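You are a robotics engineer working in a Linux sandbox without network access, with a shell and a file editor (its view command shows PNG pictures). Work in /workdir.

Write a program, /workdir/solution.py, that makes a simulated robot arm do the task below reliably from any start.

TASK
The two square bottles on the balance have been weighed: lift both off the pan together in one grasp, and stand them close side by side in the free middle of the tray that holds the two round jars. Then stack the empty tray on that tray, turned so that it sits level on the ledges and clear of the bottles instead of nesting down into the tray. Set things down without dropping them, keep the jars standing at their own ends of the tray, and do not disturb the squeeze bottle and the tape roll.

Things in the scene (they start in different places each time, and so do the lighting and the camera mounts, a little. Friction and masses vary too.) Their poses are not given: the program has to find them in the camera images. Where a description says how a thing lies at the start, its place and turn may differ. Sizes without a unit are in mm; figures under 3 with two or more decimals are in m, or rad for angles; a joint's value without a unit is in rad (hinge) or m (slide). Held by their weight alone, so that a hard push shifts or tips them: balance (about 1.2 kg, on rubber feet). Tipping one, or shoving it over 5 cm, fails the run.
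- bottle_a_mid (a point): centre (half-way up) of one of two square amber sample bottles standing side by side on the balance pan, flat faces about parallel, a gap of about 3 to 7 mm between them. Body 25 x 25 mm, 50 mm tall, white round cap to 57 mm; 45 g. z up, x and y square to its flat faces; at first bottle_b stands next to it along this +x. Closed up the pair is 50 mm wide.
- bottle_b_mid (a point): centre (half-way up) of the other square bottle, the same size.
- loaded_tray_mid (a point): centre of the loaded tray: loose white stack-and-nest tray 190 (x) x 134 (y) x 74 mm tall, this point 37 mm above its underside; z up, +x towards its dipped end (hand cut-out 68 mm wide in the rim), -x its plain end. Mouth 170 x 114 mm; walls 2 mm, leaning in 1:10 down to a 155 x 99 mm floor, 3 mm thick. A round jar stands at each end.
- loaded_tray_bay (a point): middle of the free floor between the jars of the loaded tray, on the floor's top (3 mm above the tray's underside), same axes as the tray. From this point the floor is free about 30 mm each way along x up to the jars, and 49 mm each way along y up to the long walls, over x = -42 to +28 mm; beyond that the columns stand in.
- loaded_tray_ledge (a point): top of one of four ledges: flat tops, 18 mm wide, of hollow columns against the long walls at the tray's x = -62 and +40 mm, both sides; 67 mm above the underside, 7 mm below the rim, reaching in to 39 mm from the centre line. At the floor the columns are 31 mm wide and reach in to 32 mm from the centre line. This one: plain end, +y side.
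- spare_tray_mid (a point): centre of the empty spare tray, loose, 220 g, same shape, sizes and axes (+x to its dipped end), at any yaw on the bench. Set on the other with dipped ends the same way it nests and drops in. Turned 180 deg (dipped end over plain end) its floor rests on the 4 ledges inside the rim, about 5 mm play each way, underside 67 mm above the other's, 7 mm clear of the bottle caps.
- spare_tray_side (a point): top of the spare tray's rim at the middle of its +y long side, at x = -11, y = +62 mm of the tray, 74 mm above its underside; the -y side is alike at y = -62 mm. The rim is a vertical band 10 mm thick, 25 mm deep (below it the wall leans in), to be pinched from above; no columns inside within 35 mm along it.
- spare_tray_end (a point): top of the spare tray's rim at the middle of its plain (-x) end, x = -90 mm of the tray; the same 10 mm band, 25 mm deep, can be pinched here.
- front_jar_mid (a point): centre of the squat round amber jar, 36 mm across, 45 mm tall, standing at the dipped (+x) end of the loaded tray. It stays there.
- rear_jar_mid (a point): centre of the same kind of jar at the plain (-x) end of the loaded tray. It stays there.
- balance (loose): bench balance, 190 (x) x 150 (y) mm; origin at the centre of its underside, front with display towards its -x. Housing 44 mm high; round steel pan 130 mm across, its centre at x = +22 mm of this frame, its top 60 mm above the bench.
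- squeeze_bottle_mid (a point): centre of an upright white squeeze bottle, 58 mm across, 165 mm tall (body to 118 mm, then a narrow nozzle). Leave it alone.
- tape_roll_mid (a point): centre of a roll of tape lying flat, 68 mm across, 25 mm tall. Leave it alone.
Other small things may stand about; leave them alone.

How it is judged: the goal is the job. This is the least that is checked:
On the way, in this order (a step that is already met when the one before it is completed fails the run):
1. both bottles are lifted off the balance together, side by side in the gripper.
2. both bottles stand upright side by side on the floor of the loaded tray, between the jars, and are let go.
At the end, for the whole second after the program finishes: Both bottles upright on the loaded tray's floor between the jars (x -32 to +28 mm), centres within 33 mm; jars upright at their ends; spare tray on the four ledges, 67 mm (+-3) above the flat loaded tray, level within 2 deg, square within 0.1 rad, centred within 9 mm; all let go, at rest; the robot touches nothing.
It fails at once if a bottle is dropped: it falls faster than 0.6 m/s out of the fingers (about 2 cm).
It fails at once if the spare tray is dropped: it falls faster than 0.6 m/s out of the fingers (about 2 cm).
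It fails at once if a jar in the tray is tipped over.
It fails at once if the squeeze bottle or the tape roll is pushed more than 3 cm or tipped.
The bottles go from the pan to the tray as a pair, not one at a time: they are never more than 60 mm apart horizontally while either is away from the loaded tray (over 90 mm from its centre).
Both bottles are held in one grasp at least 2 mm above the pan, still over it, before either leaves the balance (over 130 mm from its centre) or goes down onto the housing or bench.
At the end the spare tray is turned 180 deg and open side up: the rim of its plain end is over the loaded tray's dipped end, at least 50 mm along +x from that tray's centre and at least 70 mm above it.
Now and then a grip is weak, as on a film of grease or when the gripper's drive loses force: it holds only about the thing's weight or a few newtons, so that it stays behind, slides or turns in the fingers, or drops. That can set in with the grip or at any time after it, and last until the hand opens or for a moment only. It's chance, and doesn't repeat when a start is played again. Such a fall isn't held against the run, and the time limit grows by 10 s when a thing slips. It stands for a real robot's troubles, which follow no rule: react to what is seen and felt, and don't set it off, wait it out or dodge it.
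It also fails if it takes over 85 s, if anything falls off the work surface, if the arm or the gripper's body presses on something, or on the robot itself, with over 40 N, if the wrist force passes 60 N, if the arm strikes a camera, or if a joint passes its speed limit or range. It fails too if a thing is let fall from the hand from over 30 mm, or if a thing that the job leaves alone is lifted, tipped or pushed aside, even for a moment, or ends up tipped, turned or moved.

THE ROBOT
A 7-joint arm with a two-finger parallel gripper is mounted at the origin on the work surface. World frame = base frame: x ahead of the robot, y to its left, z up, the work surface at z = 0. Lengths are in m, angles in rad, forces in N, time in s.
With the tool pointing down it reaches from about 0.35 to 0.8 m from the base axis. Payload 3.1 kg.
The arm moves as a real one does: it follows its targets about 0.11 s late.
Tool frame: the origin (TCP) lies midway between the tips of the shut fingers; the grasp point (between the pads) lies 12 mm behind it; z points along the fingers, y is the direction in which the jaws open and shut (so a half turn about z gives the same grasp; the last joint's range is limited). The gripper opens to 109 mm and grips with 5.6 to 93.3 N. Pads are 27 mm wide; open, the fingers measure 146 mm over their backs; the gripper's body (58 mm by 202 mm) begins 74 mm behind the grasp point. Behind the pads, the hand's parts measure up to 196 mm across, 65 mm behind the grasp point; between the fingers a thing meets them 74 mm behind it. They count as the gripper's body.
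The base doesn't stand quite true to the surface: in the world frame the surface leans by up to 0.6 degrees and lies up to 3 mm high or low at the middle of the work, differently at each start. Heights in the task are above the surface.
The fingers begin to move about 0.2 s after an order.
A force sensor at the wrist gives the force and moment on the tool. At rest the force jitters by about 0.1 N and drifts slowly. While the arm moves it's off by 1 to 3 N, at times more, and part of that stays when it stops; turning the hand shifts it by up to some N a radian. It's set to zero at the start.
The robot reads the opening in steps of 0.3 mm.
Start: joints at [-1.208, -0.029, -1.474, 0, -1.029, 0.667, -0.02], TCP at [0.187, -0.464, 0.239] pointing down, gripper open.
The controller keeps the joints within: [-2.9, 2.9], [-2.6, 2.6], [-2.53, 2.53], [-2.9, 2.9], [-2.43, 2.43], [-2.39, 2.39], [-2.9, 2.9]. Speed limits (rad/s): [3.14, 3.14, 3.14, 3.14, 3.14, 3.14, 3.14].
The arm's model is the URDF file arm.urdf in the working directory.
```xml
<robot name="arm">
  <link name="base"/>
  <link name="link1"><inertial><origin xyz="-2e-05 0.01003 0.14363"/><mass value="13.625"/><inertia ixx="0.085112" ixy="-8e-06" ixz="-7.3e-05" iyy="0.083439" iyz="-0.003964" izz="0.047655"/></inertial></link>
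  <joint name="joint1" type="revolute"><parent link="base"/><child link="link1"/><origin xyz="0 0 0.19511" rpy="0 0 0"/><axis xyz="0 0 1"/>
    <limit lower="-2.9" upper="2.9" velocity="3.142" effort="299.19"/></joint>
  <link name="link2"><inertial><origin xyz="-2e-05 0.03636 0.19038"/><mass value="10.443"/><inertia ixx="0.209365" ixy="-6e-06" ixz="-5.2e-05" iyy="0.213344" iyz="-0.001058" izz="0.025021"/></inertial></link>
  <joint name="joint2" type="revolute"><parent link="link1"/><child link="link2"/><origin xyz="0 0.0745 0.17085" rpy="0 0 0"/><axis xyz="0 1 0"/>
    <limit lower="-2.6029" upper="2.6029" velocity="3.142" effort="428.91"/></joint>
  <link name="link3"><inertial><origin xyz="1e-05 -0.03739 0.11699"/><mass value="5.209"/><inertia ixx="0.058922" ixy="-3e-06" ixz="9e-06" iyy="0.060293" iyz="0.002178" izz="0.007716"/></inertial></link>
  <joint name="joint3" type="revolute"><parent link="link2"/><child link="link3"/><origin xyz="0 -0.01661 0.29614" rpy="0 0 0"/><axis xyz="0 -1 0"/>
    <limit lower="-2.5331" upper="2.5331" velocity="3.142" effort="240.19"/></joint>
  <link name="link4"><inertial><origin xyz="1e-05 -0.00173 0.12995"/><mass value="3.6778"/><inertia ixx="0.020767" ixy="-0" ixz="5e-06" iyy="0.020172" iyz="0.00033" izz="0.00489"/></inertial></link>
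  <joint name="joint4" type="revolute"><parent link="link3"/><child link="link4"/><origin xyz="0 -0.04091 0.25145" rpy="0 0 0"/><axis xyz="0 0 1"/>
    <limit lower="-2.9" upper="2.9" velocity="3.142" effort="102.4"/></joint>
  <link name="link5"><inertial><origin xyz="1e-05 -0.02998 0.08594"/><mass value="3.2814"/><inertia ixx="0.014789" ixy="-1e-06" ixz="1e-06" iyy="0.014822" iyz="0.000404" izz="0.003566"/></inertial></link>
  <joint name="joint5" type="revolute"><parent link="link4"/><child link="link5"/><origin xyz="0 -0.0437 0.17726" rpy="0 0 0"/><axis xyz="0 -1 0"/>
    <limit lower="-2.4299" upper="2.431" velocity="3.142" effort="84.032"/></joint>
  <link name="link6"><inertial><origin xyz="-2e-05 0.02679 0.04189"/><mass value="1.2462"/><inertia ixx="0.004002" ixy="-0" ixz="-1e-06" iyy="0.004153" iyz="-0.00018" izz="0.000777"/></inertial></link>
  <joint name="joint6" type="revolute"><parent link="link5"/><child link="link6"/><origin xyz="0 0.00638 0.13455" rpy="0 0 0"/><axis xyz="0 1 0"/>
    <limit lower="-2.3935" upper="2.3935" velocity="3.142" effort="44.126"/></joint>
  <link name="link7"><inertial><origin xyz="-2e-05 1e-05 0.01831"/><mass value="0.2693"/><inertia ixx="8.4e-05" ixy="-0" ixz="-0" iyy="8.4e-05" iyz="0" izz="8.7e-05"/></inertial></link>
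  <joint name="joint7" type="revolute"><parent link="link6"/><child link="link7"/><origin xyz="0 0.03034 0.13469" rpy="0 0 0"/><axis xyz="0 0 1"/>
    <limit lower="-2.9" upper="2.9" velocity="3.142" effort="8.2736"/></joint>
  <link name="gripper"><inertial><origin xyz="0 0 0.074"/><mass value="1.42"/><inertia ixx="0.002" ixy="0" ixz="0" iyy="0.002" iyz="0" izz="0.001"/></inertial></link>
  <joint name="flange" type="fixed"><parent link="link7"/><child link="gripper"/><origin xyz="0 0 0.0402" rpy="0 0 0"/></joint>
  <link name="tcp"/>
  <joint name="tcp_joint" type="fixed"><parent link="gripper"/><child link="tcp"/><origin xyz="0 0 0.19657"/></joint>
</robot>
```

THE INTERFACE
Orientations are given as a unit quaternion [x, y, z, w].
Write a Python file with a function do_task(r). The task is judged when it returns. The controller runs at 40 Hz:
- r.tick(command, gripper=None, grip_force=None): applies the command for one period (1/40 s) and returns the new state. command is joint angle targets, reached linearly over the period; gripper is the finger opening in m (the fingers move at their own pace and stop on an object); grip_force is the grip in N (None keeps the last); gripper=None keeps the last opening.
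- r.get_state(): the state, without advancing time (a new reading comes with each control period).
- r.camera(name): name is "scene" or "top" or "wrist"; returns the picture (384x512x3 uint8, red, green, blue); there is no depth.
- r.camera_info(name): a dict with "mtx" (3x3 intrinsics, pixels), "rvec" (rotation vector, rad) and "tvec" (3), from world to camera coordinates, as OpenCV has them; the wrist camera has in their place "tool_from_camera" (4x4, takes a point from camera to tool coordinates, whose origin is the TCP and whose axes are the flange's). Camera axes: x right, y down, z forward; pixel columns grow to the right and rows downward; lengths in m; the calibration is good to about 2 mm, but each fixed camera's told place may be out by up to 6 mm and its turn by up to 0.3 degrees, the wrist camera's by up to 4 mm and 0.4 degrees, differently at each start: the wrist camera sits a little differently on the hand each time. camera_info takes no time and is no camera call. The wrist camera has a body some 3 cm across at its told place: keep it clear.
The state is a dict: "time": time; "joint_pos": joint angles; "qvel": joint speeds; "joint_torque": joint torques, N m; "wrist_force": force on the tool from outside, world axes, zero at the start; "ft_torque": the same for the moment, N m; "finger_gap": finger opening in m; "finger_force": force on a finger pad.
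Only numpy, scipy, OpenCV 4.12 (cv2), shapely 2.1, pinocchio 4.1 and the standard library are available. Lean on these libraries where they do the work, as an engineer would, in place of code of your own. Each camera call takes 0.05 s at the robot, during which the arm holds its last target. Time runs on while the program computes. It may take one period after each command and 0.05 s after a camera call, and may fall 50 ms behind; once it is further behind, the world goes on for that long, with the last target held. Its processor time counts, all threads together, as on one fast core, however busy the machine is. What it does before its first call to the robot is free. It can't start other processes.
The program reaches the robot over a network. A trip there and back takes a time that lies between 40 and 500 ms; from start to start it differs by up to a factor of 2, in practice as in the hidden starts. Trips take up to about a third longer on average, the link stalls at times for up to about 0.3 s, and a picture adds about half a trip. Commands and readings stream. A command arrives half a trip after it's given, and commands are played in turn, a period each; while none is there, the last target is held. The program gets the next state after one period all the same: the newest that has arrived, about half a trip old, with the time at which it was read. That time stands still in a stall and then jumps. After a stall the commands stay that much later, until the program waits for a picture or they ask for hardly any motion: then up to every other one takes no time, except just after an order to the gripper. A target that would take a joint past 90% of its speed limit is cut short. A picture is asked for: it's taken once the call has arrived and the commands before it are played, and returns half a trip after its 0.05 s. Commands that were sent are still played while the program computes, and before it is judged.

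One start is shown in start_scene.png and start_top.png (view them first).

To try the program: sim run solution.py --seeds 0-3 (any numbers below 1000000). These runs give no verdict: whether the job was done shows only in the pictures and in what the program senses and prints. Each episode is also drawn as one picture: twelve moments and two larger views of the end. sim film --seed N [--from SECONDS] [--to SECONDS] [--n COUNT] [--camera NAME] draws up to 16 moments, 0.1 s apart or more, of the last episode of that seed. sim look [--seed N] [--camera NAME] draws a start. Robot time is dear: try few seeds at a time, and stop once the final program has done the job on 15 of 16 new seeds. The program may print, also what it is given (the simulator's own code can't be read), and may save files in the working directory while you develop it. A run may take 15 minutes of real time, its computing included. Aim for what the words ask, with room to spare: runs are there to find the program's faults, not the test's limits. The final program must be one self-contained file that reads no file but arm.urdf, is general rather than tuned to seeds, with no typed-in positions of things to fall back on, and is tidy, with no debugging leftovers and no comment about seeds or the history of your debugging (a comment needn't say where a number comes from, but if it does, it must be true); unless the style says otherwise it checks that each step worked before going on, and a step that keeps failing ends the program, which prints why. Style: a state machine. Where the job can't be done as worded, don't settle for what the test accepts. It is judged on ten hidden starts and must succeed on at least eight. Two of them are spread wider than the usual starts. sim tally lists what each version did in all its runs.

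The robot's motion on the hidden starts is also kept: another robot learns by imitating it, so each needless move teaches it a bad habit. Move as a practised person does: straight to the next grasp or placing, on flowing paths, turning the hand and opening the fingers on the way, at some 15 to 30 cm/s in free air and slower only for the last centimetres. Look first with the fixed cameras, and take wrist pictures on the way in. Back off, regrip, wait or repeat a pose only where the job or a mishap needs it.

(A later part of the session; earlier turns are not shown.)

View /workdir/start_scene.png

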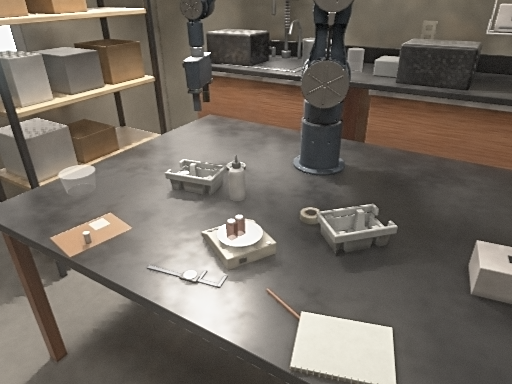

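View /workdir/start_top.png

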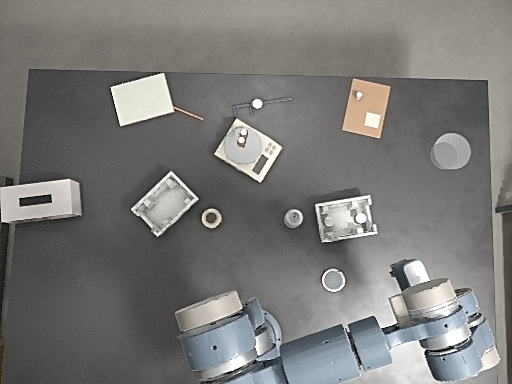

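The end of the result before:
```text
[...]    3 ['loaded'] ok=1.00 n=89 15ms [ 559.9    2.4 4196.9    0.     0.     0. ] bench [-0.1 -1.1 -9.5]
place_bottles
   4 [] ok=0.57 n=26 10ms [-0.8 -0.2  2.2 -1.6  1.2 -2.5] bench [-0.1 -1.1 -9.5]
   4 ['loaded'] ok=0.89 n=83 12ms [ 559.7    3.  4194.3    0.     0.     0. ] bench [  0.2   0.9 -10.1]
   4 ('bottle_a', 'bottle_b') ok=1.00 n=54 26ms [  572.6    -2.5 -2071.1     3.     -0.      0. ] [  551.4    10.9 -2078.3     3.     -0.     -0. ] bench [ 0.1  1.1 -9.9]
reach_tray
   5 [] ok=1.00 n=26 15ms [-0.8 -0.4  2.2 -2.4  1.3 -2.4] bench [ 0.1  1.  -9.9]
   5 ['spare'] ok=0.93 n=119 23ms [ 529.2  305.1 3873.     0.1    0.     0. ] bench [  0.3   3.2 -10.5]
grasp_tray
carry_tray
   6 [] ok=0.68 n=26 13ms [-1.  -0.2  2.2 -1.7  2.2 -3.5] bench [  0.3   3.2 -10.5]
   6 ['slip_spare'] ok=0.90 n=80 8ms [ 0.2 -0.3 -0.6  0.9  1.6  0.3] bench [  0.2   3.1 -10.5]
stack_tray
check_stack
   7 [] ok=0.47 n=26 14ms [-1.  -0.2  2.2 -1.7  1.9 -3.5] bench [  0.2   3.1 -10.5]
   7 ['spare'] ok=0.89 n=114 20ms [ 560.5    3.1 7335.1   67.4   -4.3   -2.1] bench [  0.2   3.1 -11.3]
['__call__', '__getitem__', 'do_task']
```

```bash
cd /workdir && md5sum solution.py && sim run solution.py --seeds 108-115
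```

```text
0f63e34966df660ed002c649dee9ae99  solution.py
seed 108: ran (19.68 s, 0.26 s of it while the program computed)
  peaks (forces smoothed over 0.04 s; joint_speed as a share of its limit): {'wrist_N': 7.89, 'joint_speed': 0.56}
  printed:
    Done: the bottles stand in the bay, and the spare tray is seen (0.2, -1.2, 1.4) mm from its seat on the ledges.
seed 109: ran (20.12 s, 0.29 s of it while the program computed)
  peaks (forces smoothed over 0.04 s; joint_speed as a share of its limit): {'wrist_N': 15.04, 'joint_speed': 0.29}
  printed:
    Done: the bottles stand in the bay, and the spare tray is seen (0.4, 0.5, 0.8) mm from its seat on the ledges.
seed 110: ran (19.32 s, 0.18 s of it while the program computed)
  peaks (forces smoothed over 0.04 s; joint_speed as a share of its limit): {'wrist_N': 6.32, 'joint_speed': 0.46}
  printed:
    Done: the bottles stand in the bay, and the spare tray is seen (0.1, 0.4, 0.9) mm from its seat on the ledges.
seed 111: ran (19.25 s, 0.23 s of it while the program computed)
  peaks (forces smoothed over 0.04 s; joint_speed as a share of its limit): {'wrist_N': 8.12, 'joint_speed': 0.53}
  printed:
    Done: the bottles stand in the bay, and the spare tray is seen (-0.3, 0.8, 0.9) mm from its seat on the ledges.
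seed 112: ran (21.9 s, 0.28 s of it while the program computed)
  peaks (forces smoothed over 0.04 s; joint_speed as a share of its limit): {'wrist_N': 8.25, 'joint_speed': 0.22}
  printed:
    Done: the bottles stand in the bay, and the spare tray is seen (-1.4, -0.9, 0.7) mm from its seat on the ledges.
seed 113: ran (22.03 s, 0.27 s of it while the program computed)
  peaks (forces smoothed over 0.04 s; joint_speed as a share of its limit): {'wrist_N': 12.0, 'joint_speed': 0.4}
  printed:
    Done: the bottles stand in the bay, and the spare tray is seen (-0.2, 0.1, 0.7) mm from its seat on the ledges.
seed 114: ran (20.63 s, 0.35 s of it while the program computed)
  peaks (forces smoothed over 0.04 s; joint_speed as a share of its limit): {'wrist_N': 6.45, 'joint_speed': 0.61}
  printed:
    Done: the bottles stand in the bay, and the spare tray is seen (-1.2, -1.2, 0.8) mm from its seat on the ledges.
seed 115: ran (21.32 s, 0.26 s of it while the program computed)
  peaks (forces smoothed over 0.04 s; joint_speed as a share of its limit): {'wrist_N': 8.96, 'joint_speed': 0.3}
  printed:
    Done: the bottles stand in the bay, and the spare tray is seen (-0.4, 0.4, 0.9) mm from its seat on the ledges.
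seed 108 drawn, picture: /workdir/pics/film_54_108.png
seed 109 drawn, picture: /workdir/pics/film_54_109.png
seed 110 drawn, picture: /workdir/pics/film_54_110.png
seed 111 drawn, picture: /workdir/pics/film_54_111.png
seed 112 drawn, picture: /workdir/pics/film_54_112.png
seed 113 drawn, picture: /workdir/pics/film_54_113.png
seed 114 drawn, picture: /workdir/pics/film_54_114.png
seed 115 drawn, picture: /workdir/pics/film_54_115.png
8 run
```

```bash
cd /workdir && cat > dev/sheet.py <<'E'
import sys,glob,cv2,numpy as np
rows=[]
for s in sys.argv[2:]:
    im=cv2.imread(sorted(glob.glob(f'pics/film_*_{s}.png'))[-1])
    up=lambda t:cv2.resize(t[60:195,50:260],(630,405),interpolation=cv2.INTER_CUBIC)
    r=np.hstack([up(im[:225,:300]),up(im[450:675,900:]),cv2.resize(im[675:,:600],(540,405))]); cv2.putText(r,s,(5,25),0,.8,(0,255,255),2); rows.append(r)
cv2.imwrite(sys.argv[1],np.vstack(rows))
E
python dev/sheet.py /tmp/a.png 108 109 110 111; python dev/sheet.py /tmp/b.png 112 113 114 115
```

View /tmp/a.png

View /tmp/b.png

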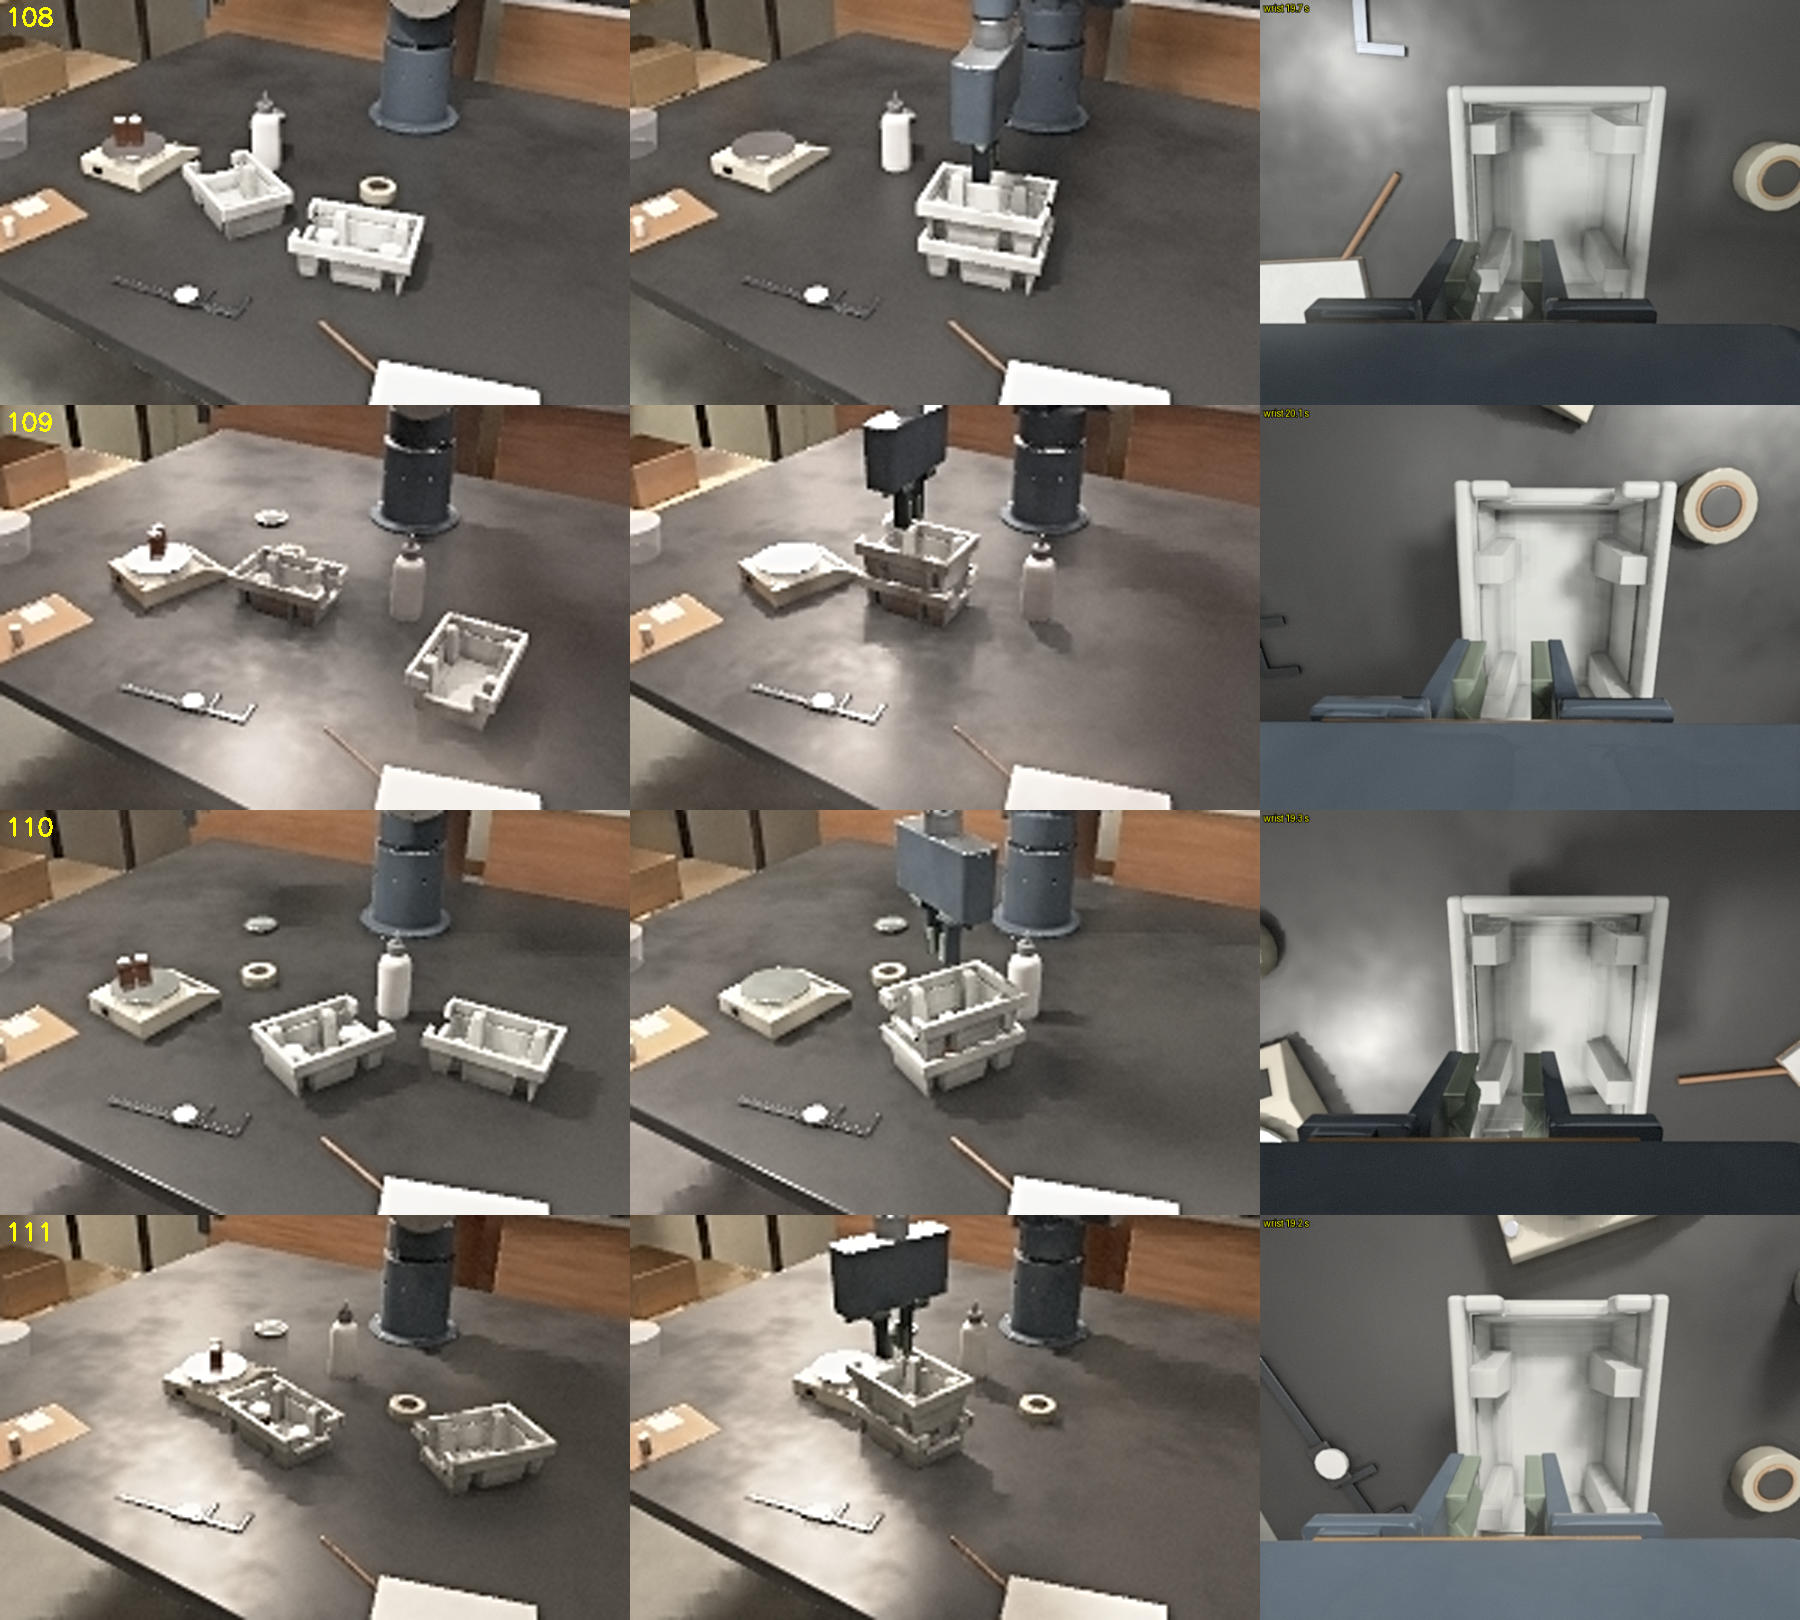

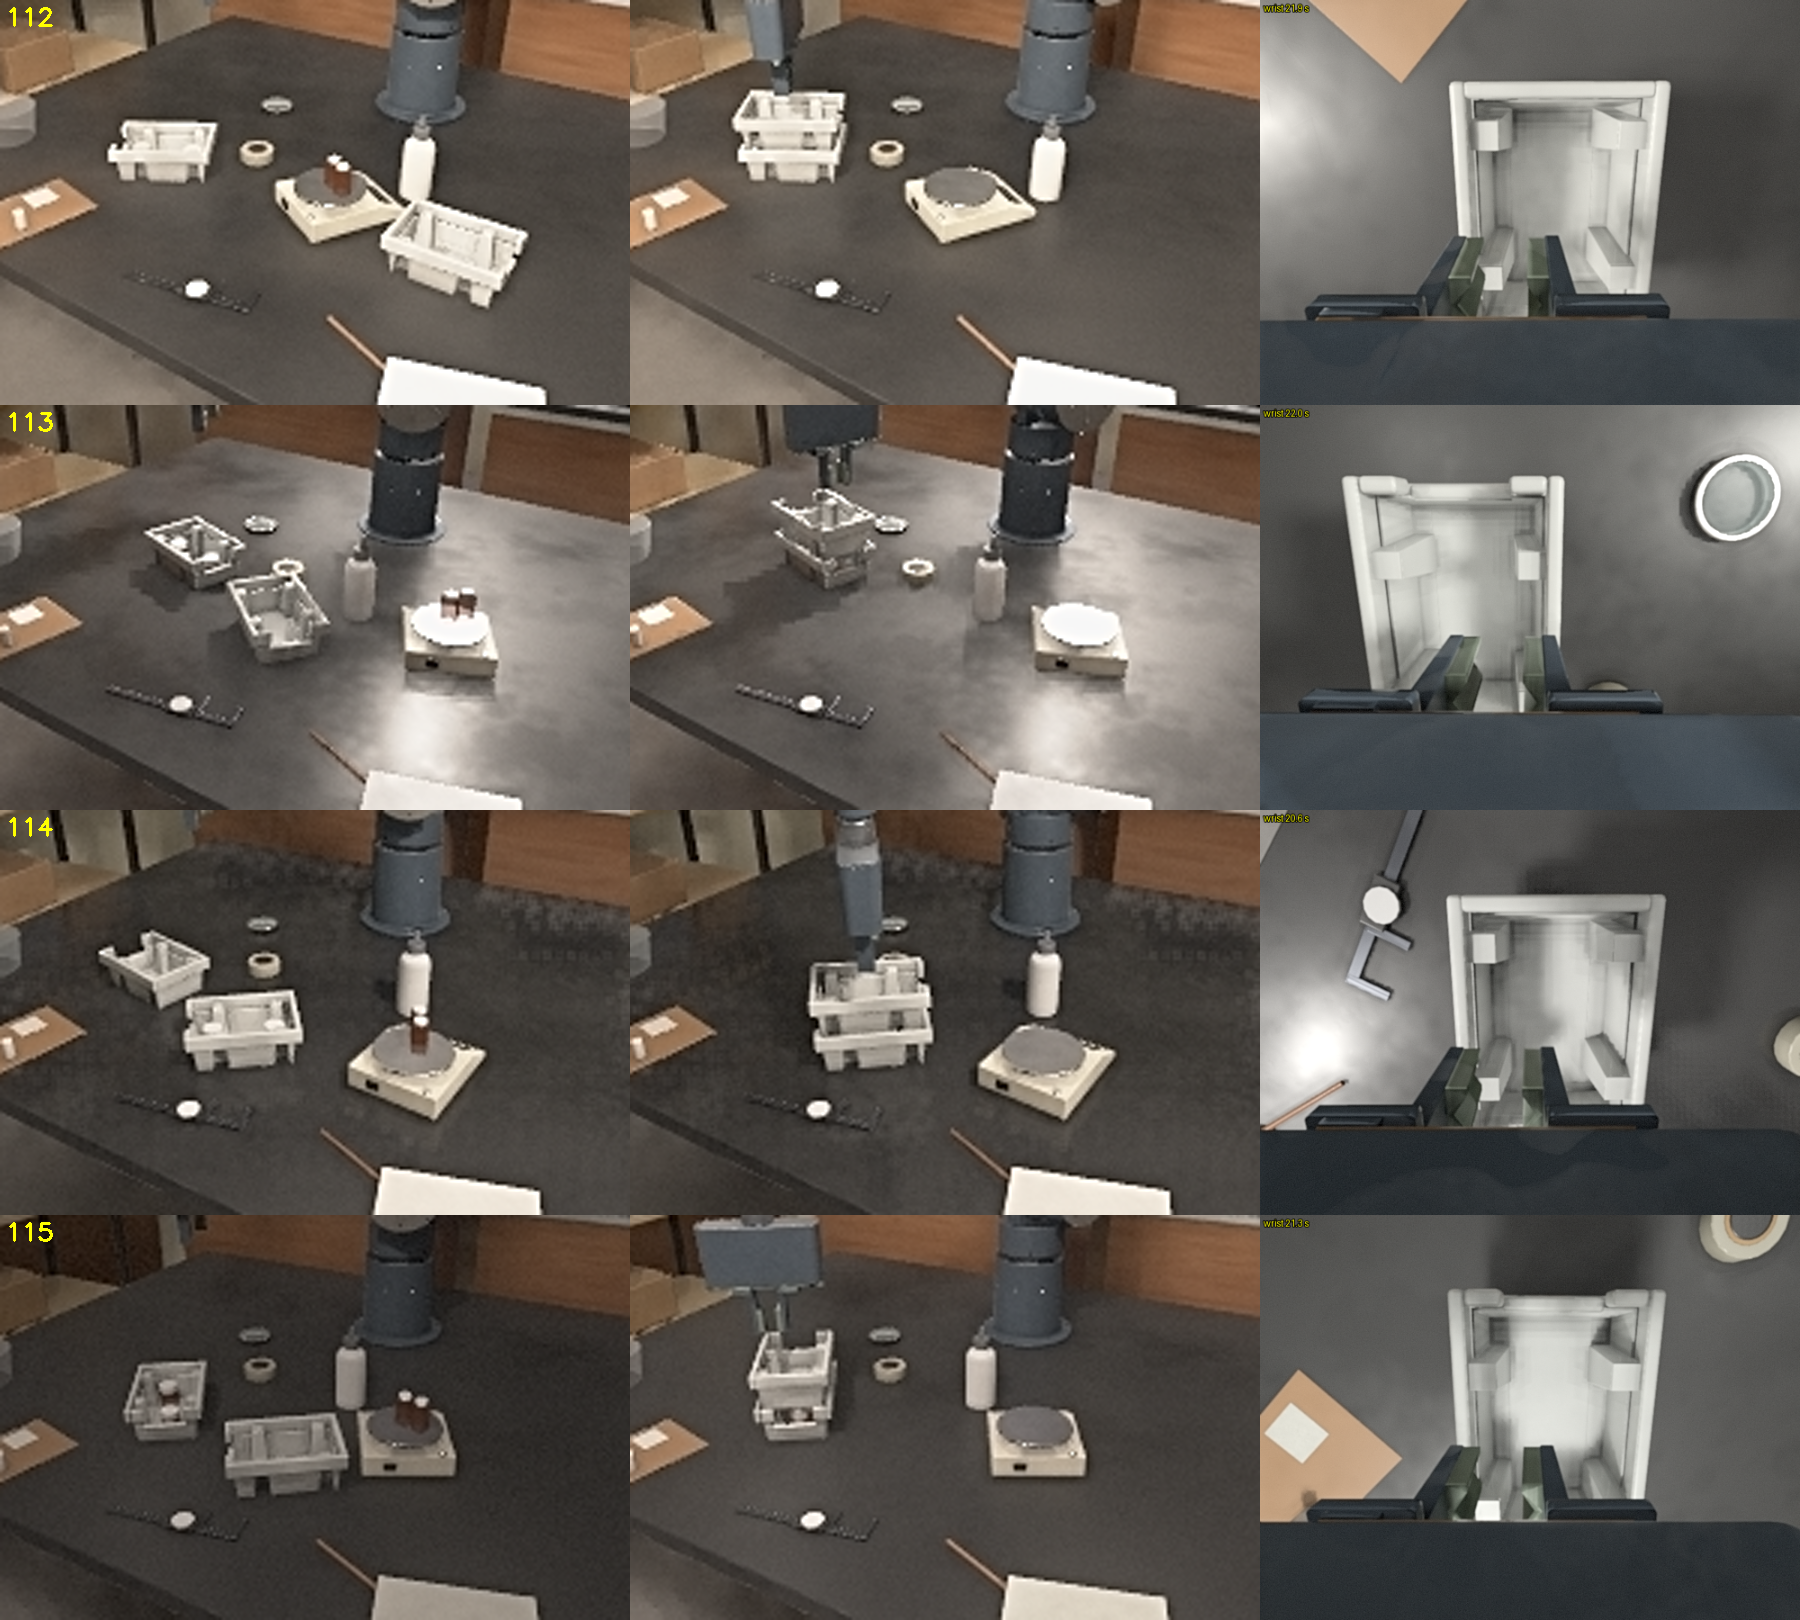

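```bash
cd /workdir && md5sum solution.py && sim run solution.py --seeds 116-123 | sed 's/(forces smoothed.*limit)//' && python dev/sheet.py /tmp/a.png 116 117 118 119; python dev/sheet.py /tmp/b.png 120 121 122 123
```

View /tmp/a.png

View /tmp/b.png

```text
0f63e34966df660ed002c649dee9ae99  solution.py
seed 116: ran (19.66 s, 0.23 s of it while the program computed)
  peaks : {'wrist_N': 12.34, 'joint_speed': 0.53}
  printed:
    Done: the bottles stand in the bay, and the spare tray is seen (-1.1, 0.4, 1.0) mm from its seat on the ledges.
seed 117: ran (23.13 s, 0.25 s of it while the program computed)
  peaks : {'wrist_N': 9.9, 'joint_speed': 0.36}
  printed:
    Done: the bottles stand in the bay, and the spare tray is seen (-0.0, 1.4, 1.2) mm from its seat on the ledges.
seed 118: ran (20.99 s, 0.21 s of it while the program computed)
  peaks : {'wrist_N': 12.71, 'joint_speed': 0.42}
  printed:
    Done: the bottles stand in the bay, and the spare tray is seen (-1.3, -0.7, 0.9) mm from its seat on the ledges.
seed 119: ran (19.52 s, 0.34 s of it while the program computed)
  peaks : {'wrist_N': 9.68, 'joint_speed': 0.59}
  printed:
    Done: the bottles stand in the bay, and the spare tray is seen (0.8, -0.1, 1.0) mm from its seat on the ledges.
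seed 120: ran (20.57 s, 0.31 s of it while the program computed)
  peaks : {'wrist_N': 7.55, 'joint_speed': 0.35}
  printed:
    Done: the bottles stand in the bay, and the spare tray is seen (-0.2, 0.2, 0.1) mm from its seat on the ledges.
seed 121: ran (22.94 s, 0.41 s of it while the program computed)
  peaks : {'wrist_N': 8.48, 'joint_speed': 0.35}
  printed:
    Done: the bottles stand in the bay, and the spare tray is seen (-0.9, 0.3, 0.3) mm from its seat on the ledges.
seed 122: ran (19.14 s, 0.27 s of it while the program computed)
  peaks : {'wrist_N': 9.83, 'joint_speed': 0.45}
  printed:
    Done: the bottles stand in the bay, and the spare tray is seen (0.5, -1.0, 1.2) mm from its seat on the ledges.
seed 123: ran (22.53 s, 0.33 s of it while the program computed)
  peaks : {'wrist_N': 8.06, 'joint_speed': 0.38}
  printed:
    Done: the bottles stand in the bay, and the spare tray is seen (0.6, 1.0, 1.0) mm from its seat on the ledges.
seed 116 drawn, picture: /workdir/pics/film_62_116.png
seed 117 drawn, picture: /workdir/pics/film_62_117.png
seed 118 drawn, picture: /workdir/pics/film_62_118.png
seed 119 drawn, picture: /workdir/pics/film_62_119.png
seed 120 drawn, picture: /workdir/pics/film_62_120.png
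seed 121 drawn, picture: /workdir/pics/film_62_121.png
seed 122 drawn, picture: /workdir/pics/film_62_122.png
seed 123 drawn, picture: /workdir/pics/film_62_123.png
8 run
```

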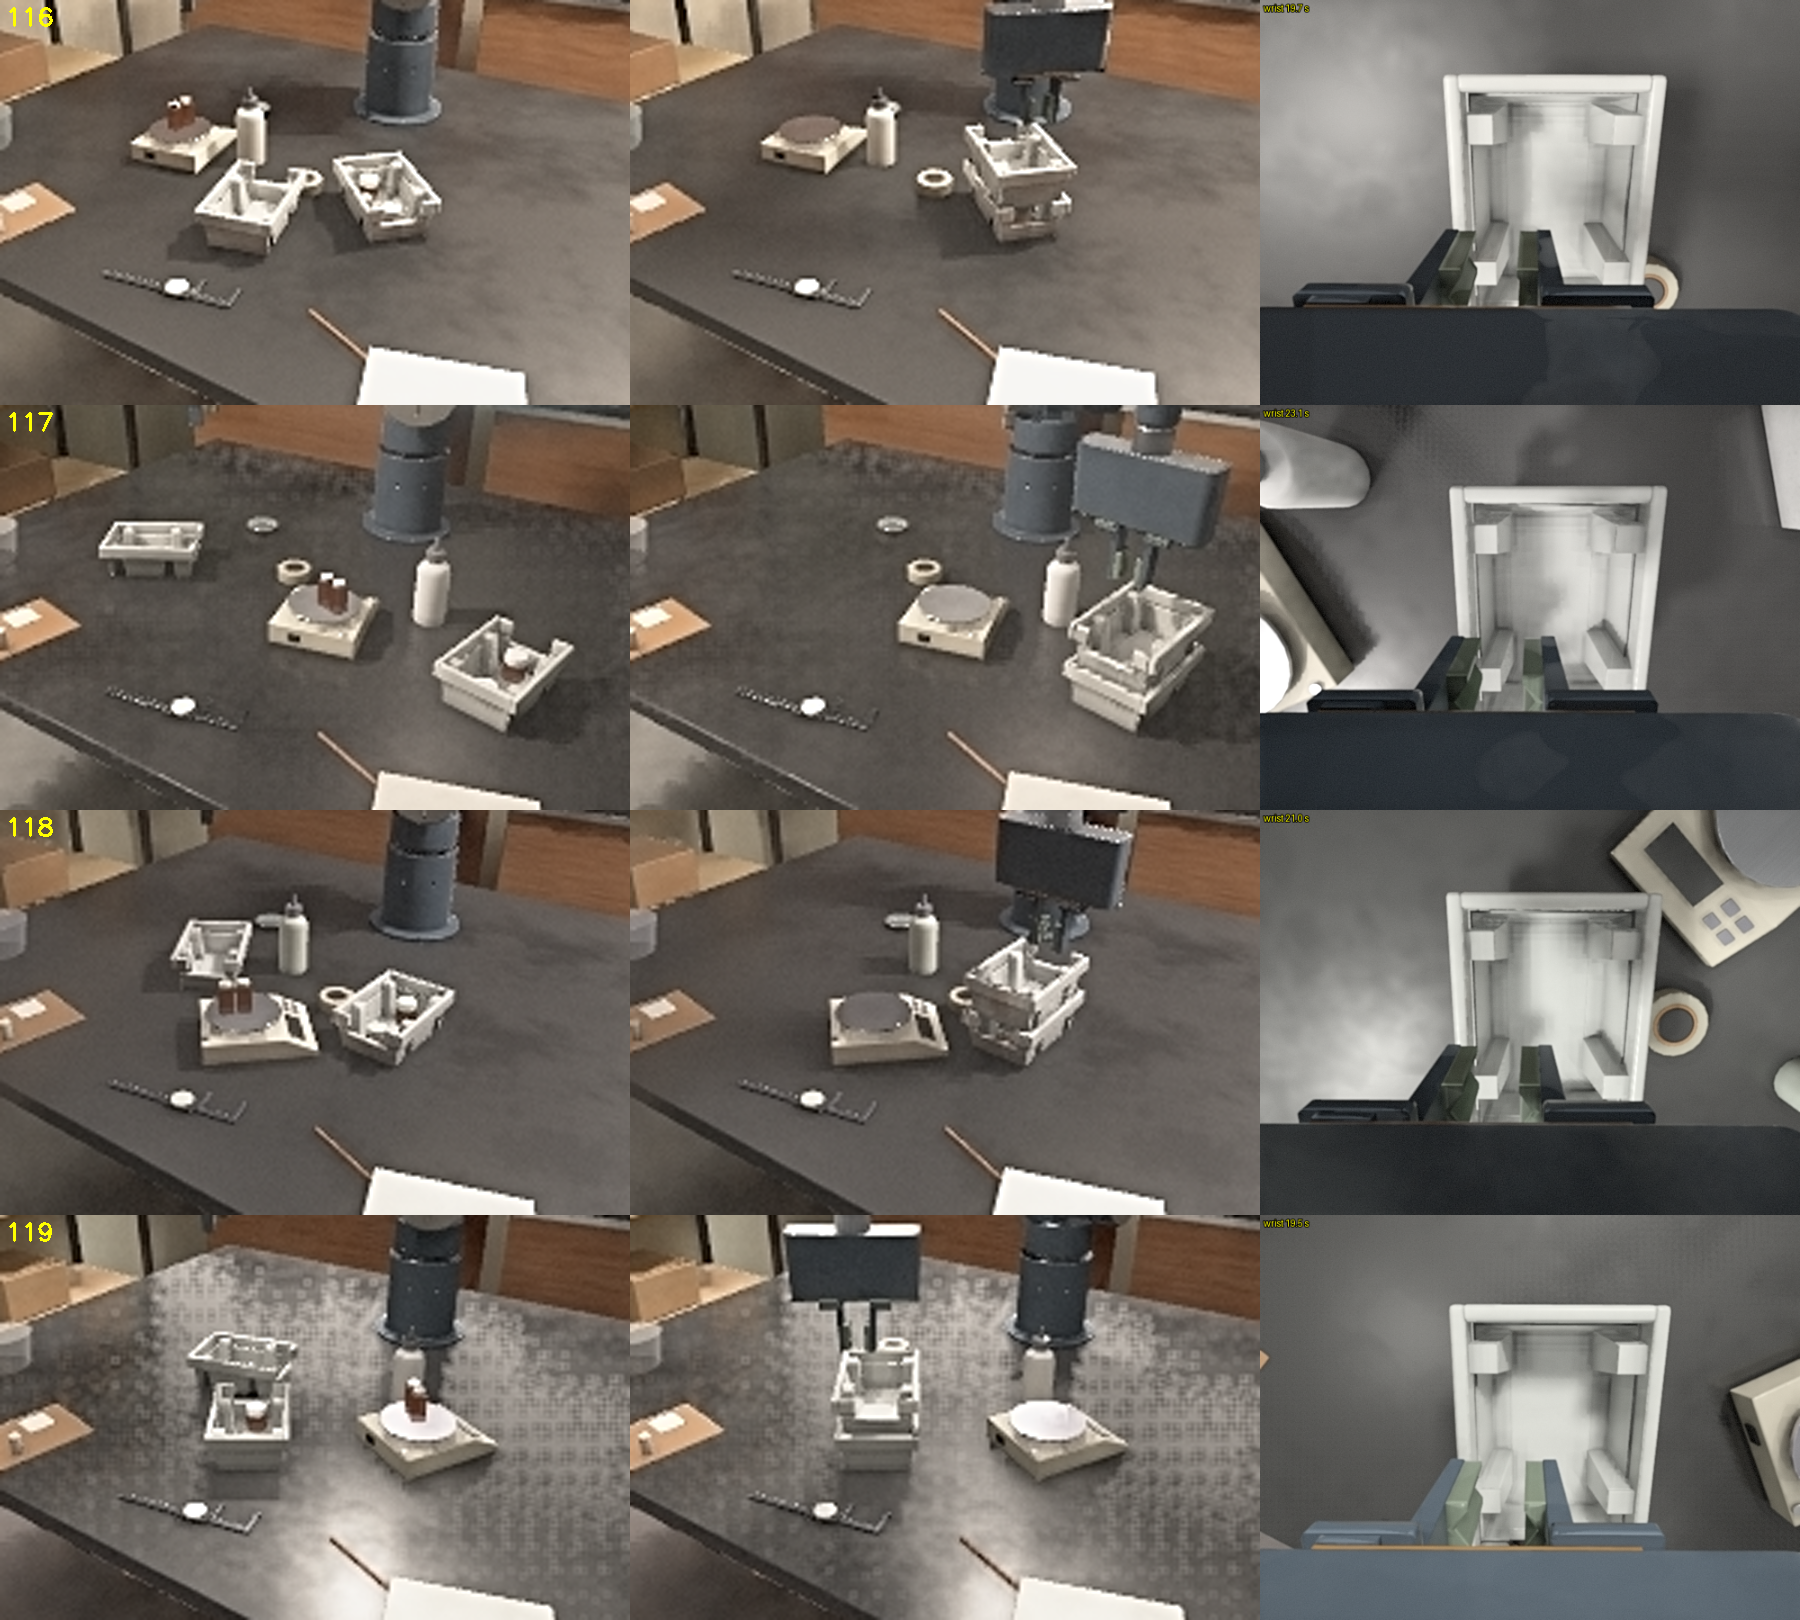

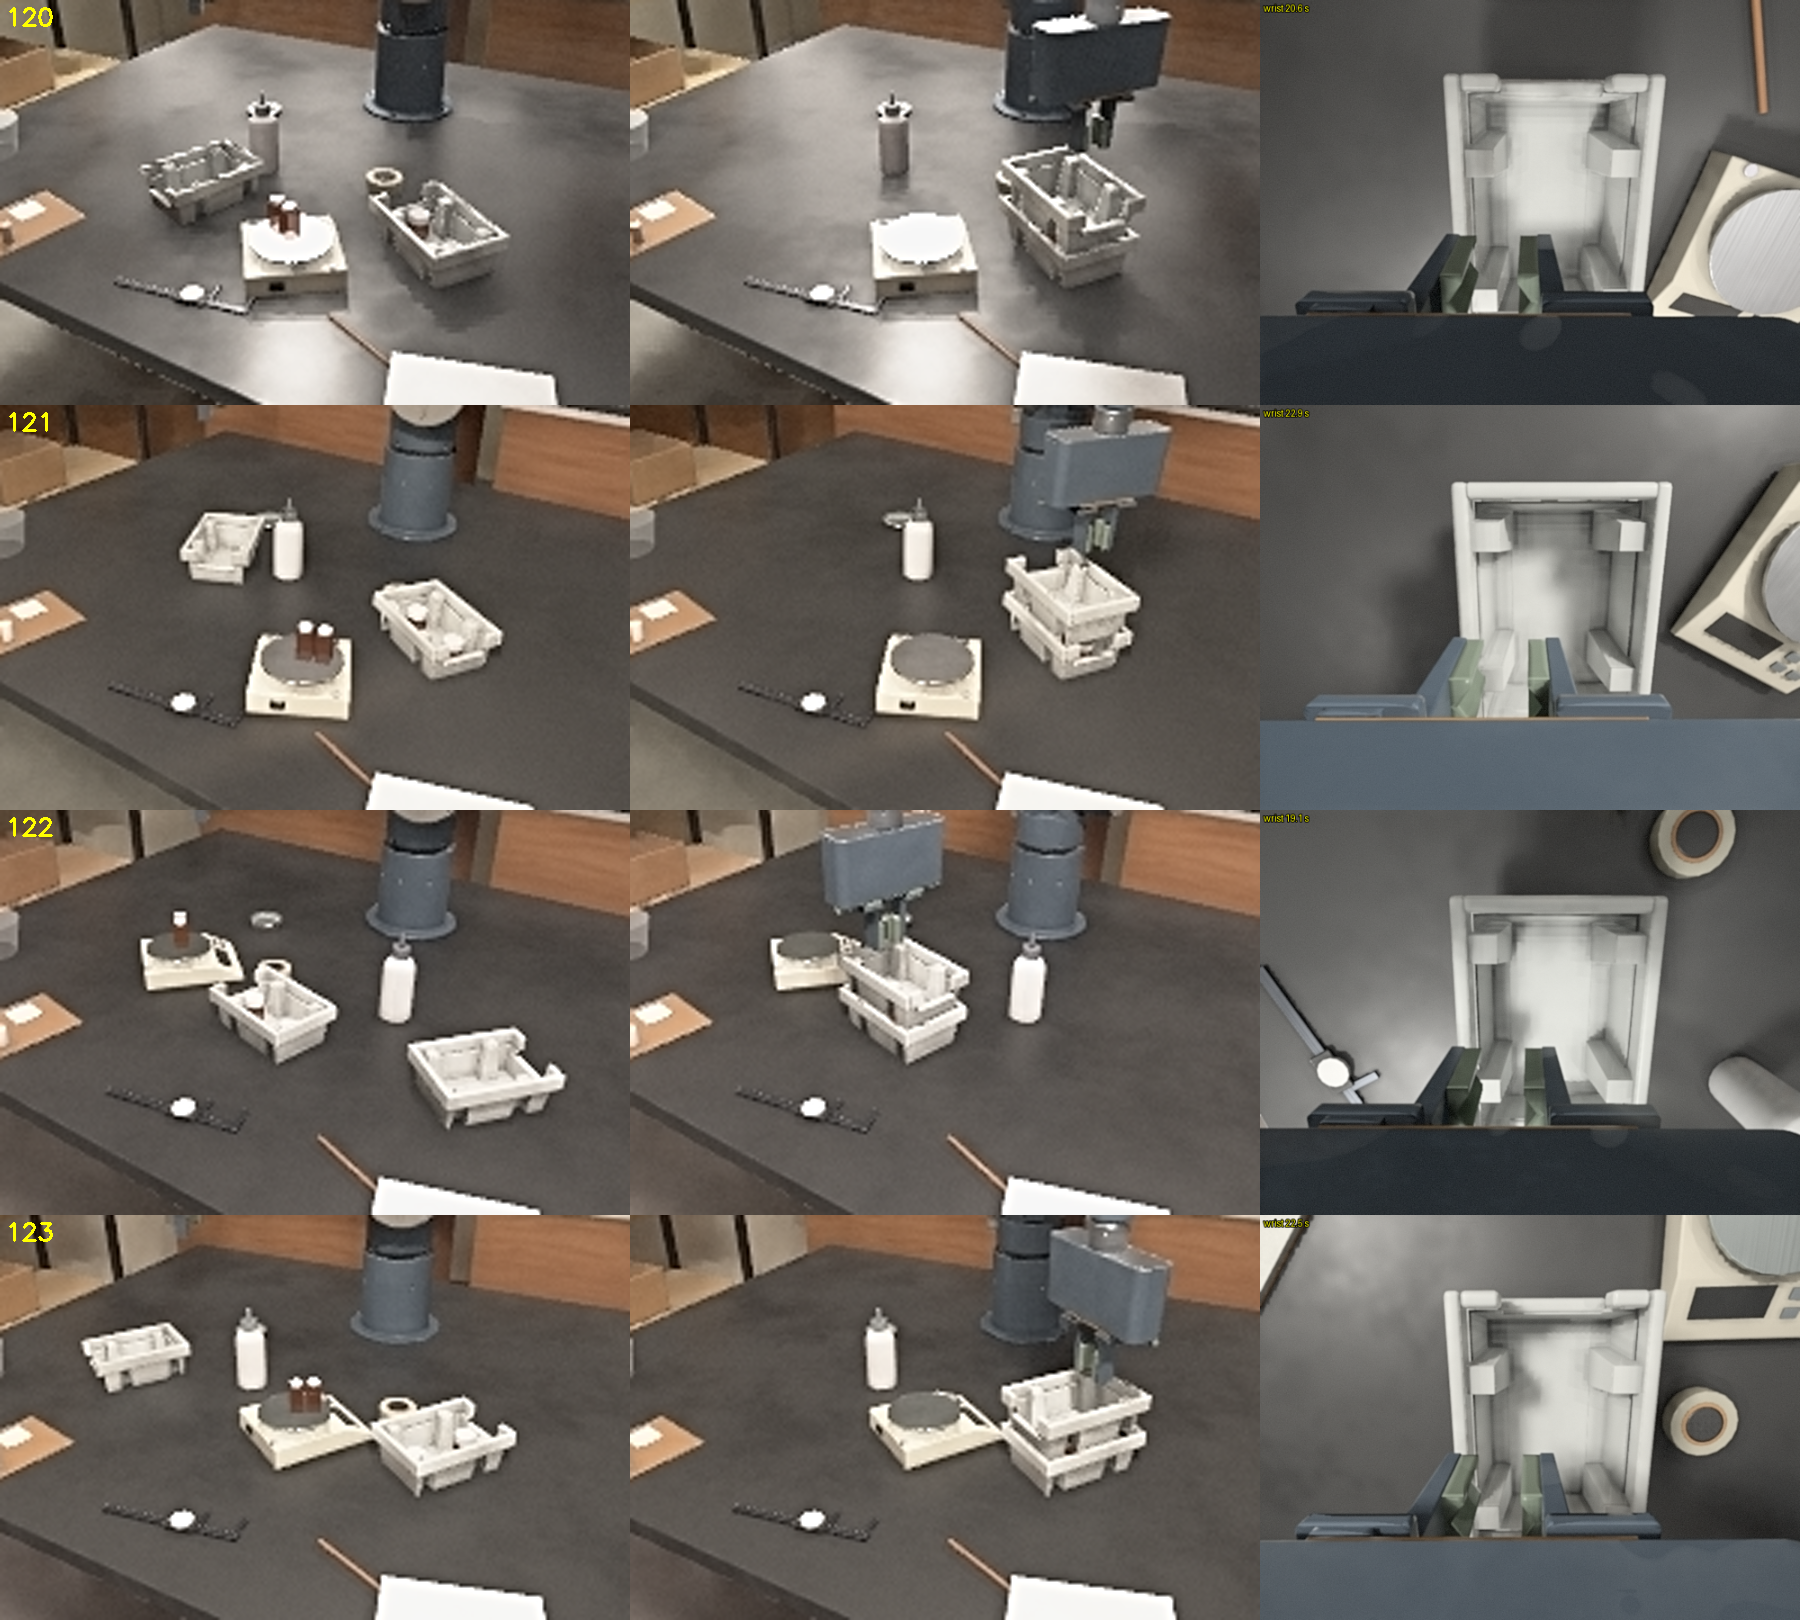

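```bash
cd /workdir && sim film --seed 109 --from 6 --to 19 --n 16 --camera wrist; sim tally | tail -40; grep -n -i -E 'seed|debug|todo|open\(|pickle|imwrite' solution.py; wc -l solution.py
```

```text
picture: /workdir/pics/part_2_109.png
version 1, dev/probe0.py: 1 runs, on seeds 0; peak wrist force 2 N, highest fall 0 mm, largest shift of a thing to be left alone 0 mm
version 2, dev/probe1.py: 1 runs, on seeds 0; peak wrist force 38 N, highest fall 0 mm, largest shift of a thing to be left alone 0 mm
version 3, dev/probe1.py: 1 runs, on seeds 0; peak wrist force 4 N, highest fall 0 mm, largest shift of a thing to be left alone 0 mm
version 4, dev/probe2.py: 1 runs, on seeds 3; peak wrist force 15 N, highest fall 0 mm, largest shift of a thing to be left alone 0 mm
version 5, dev/rec.py: 7 runs, on seeds 0-5; peak wrist force 9 N, highest fall 73 mm, largest shift of a thing to be left alone 0 mm
version 6, dev/rec.py: 12 runs, on seeds 1-12; peak wrist force 16 N, highest fall 0 mm, largest shift of a thing to be left alone 0 mm
version 7, dev/rec.py: 15 runs, on seeds 8-9,20-28,106; peak wrist force 40 N, highest fall 94 mm, largest shift of a thing to be left alone 0 mm
version 8, solution.py: 8 runs, on seeds 100-107; peak wrist force 15 N, highest fall 0 mm, largest shift of a thing to be left alone 0 mm
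version 9, solution.py as it stands: 16 runs, on seeds 108-123; peak wrist force 15 N, highest fall 0 mm, largest shift of a thing to be left alone 0 mm
1302 solution.py
```

View /workdir/pics/part_2_109.png

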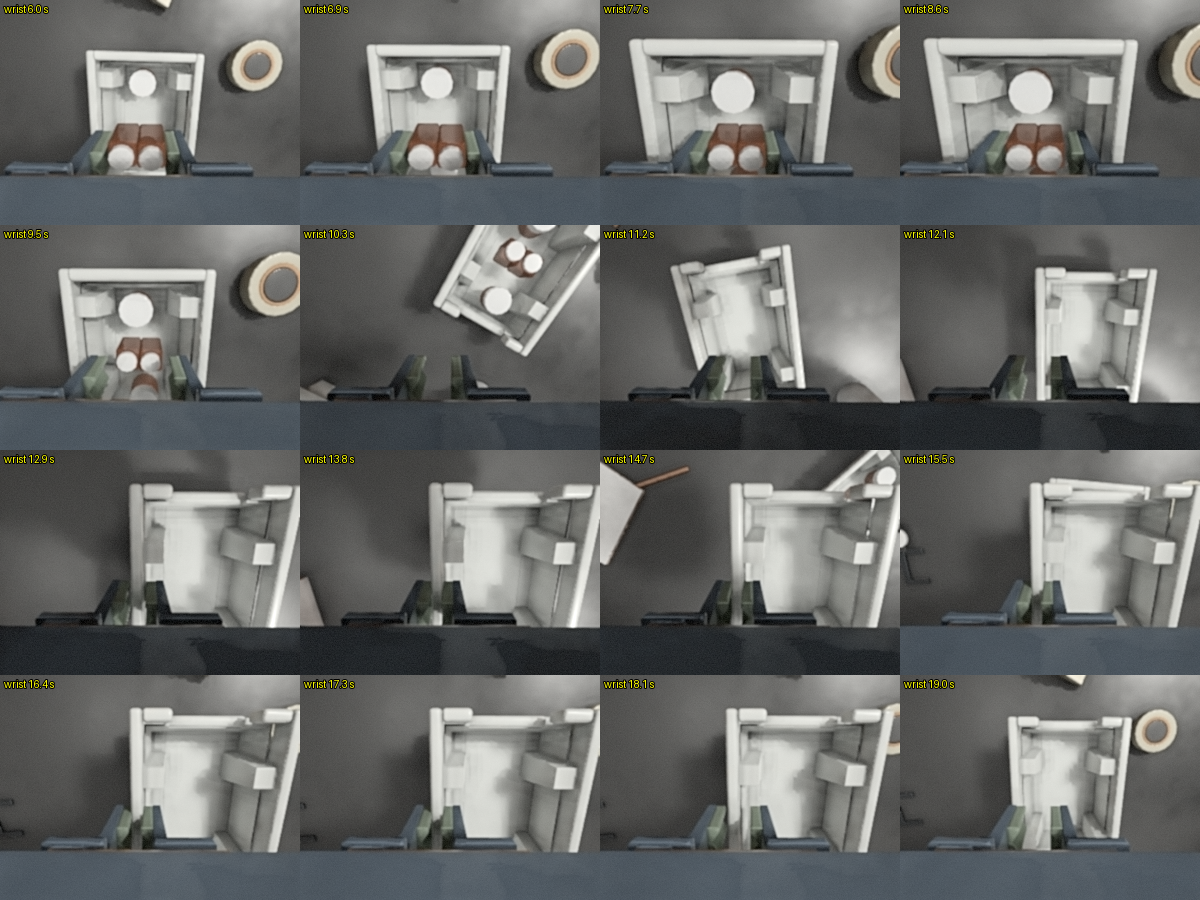

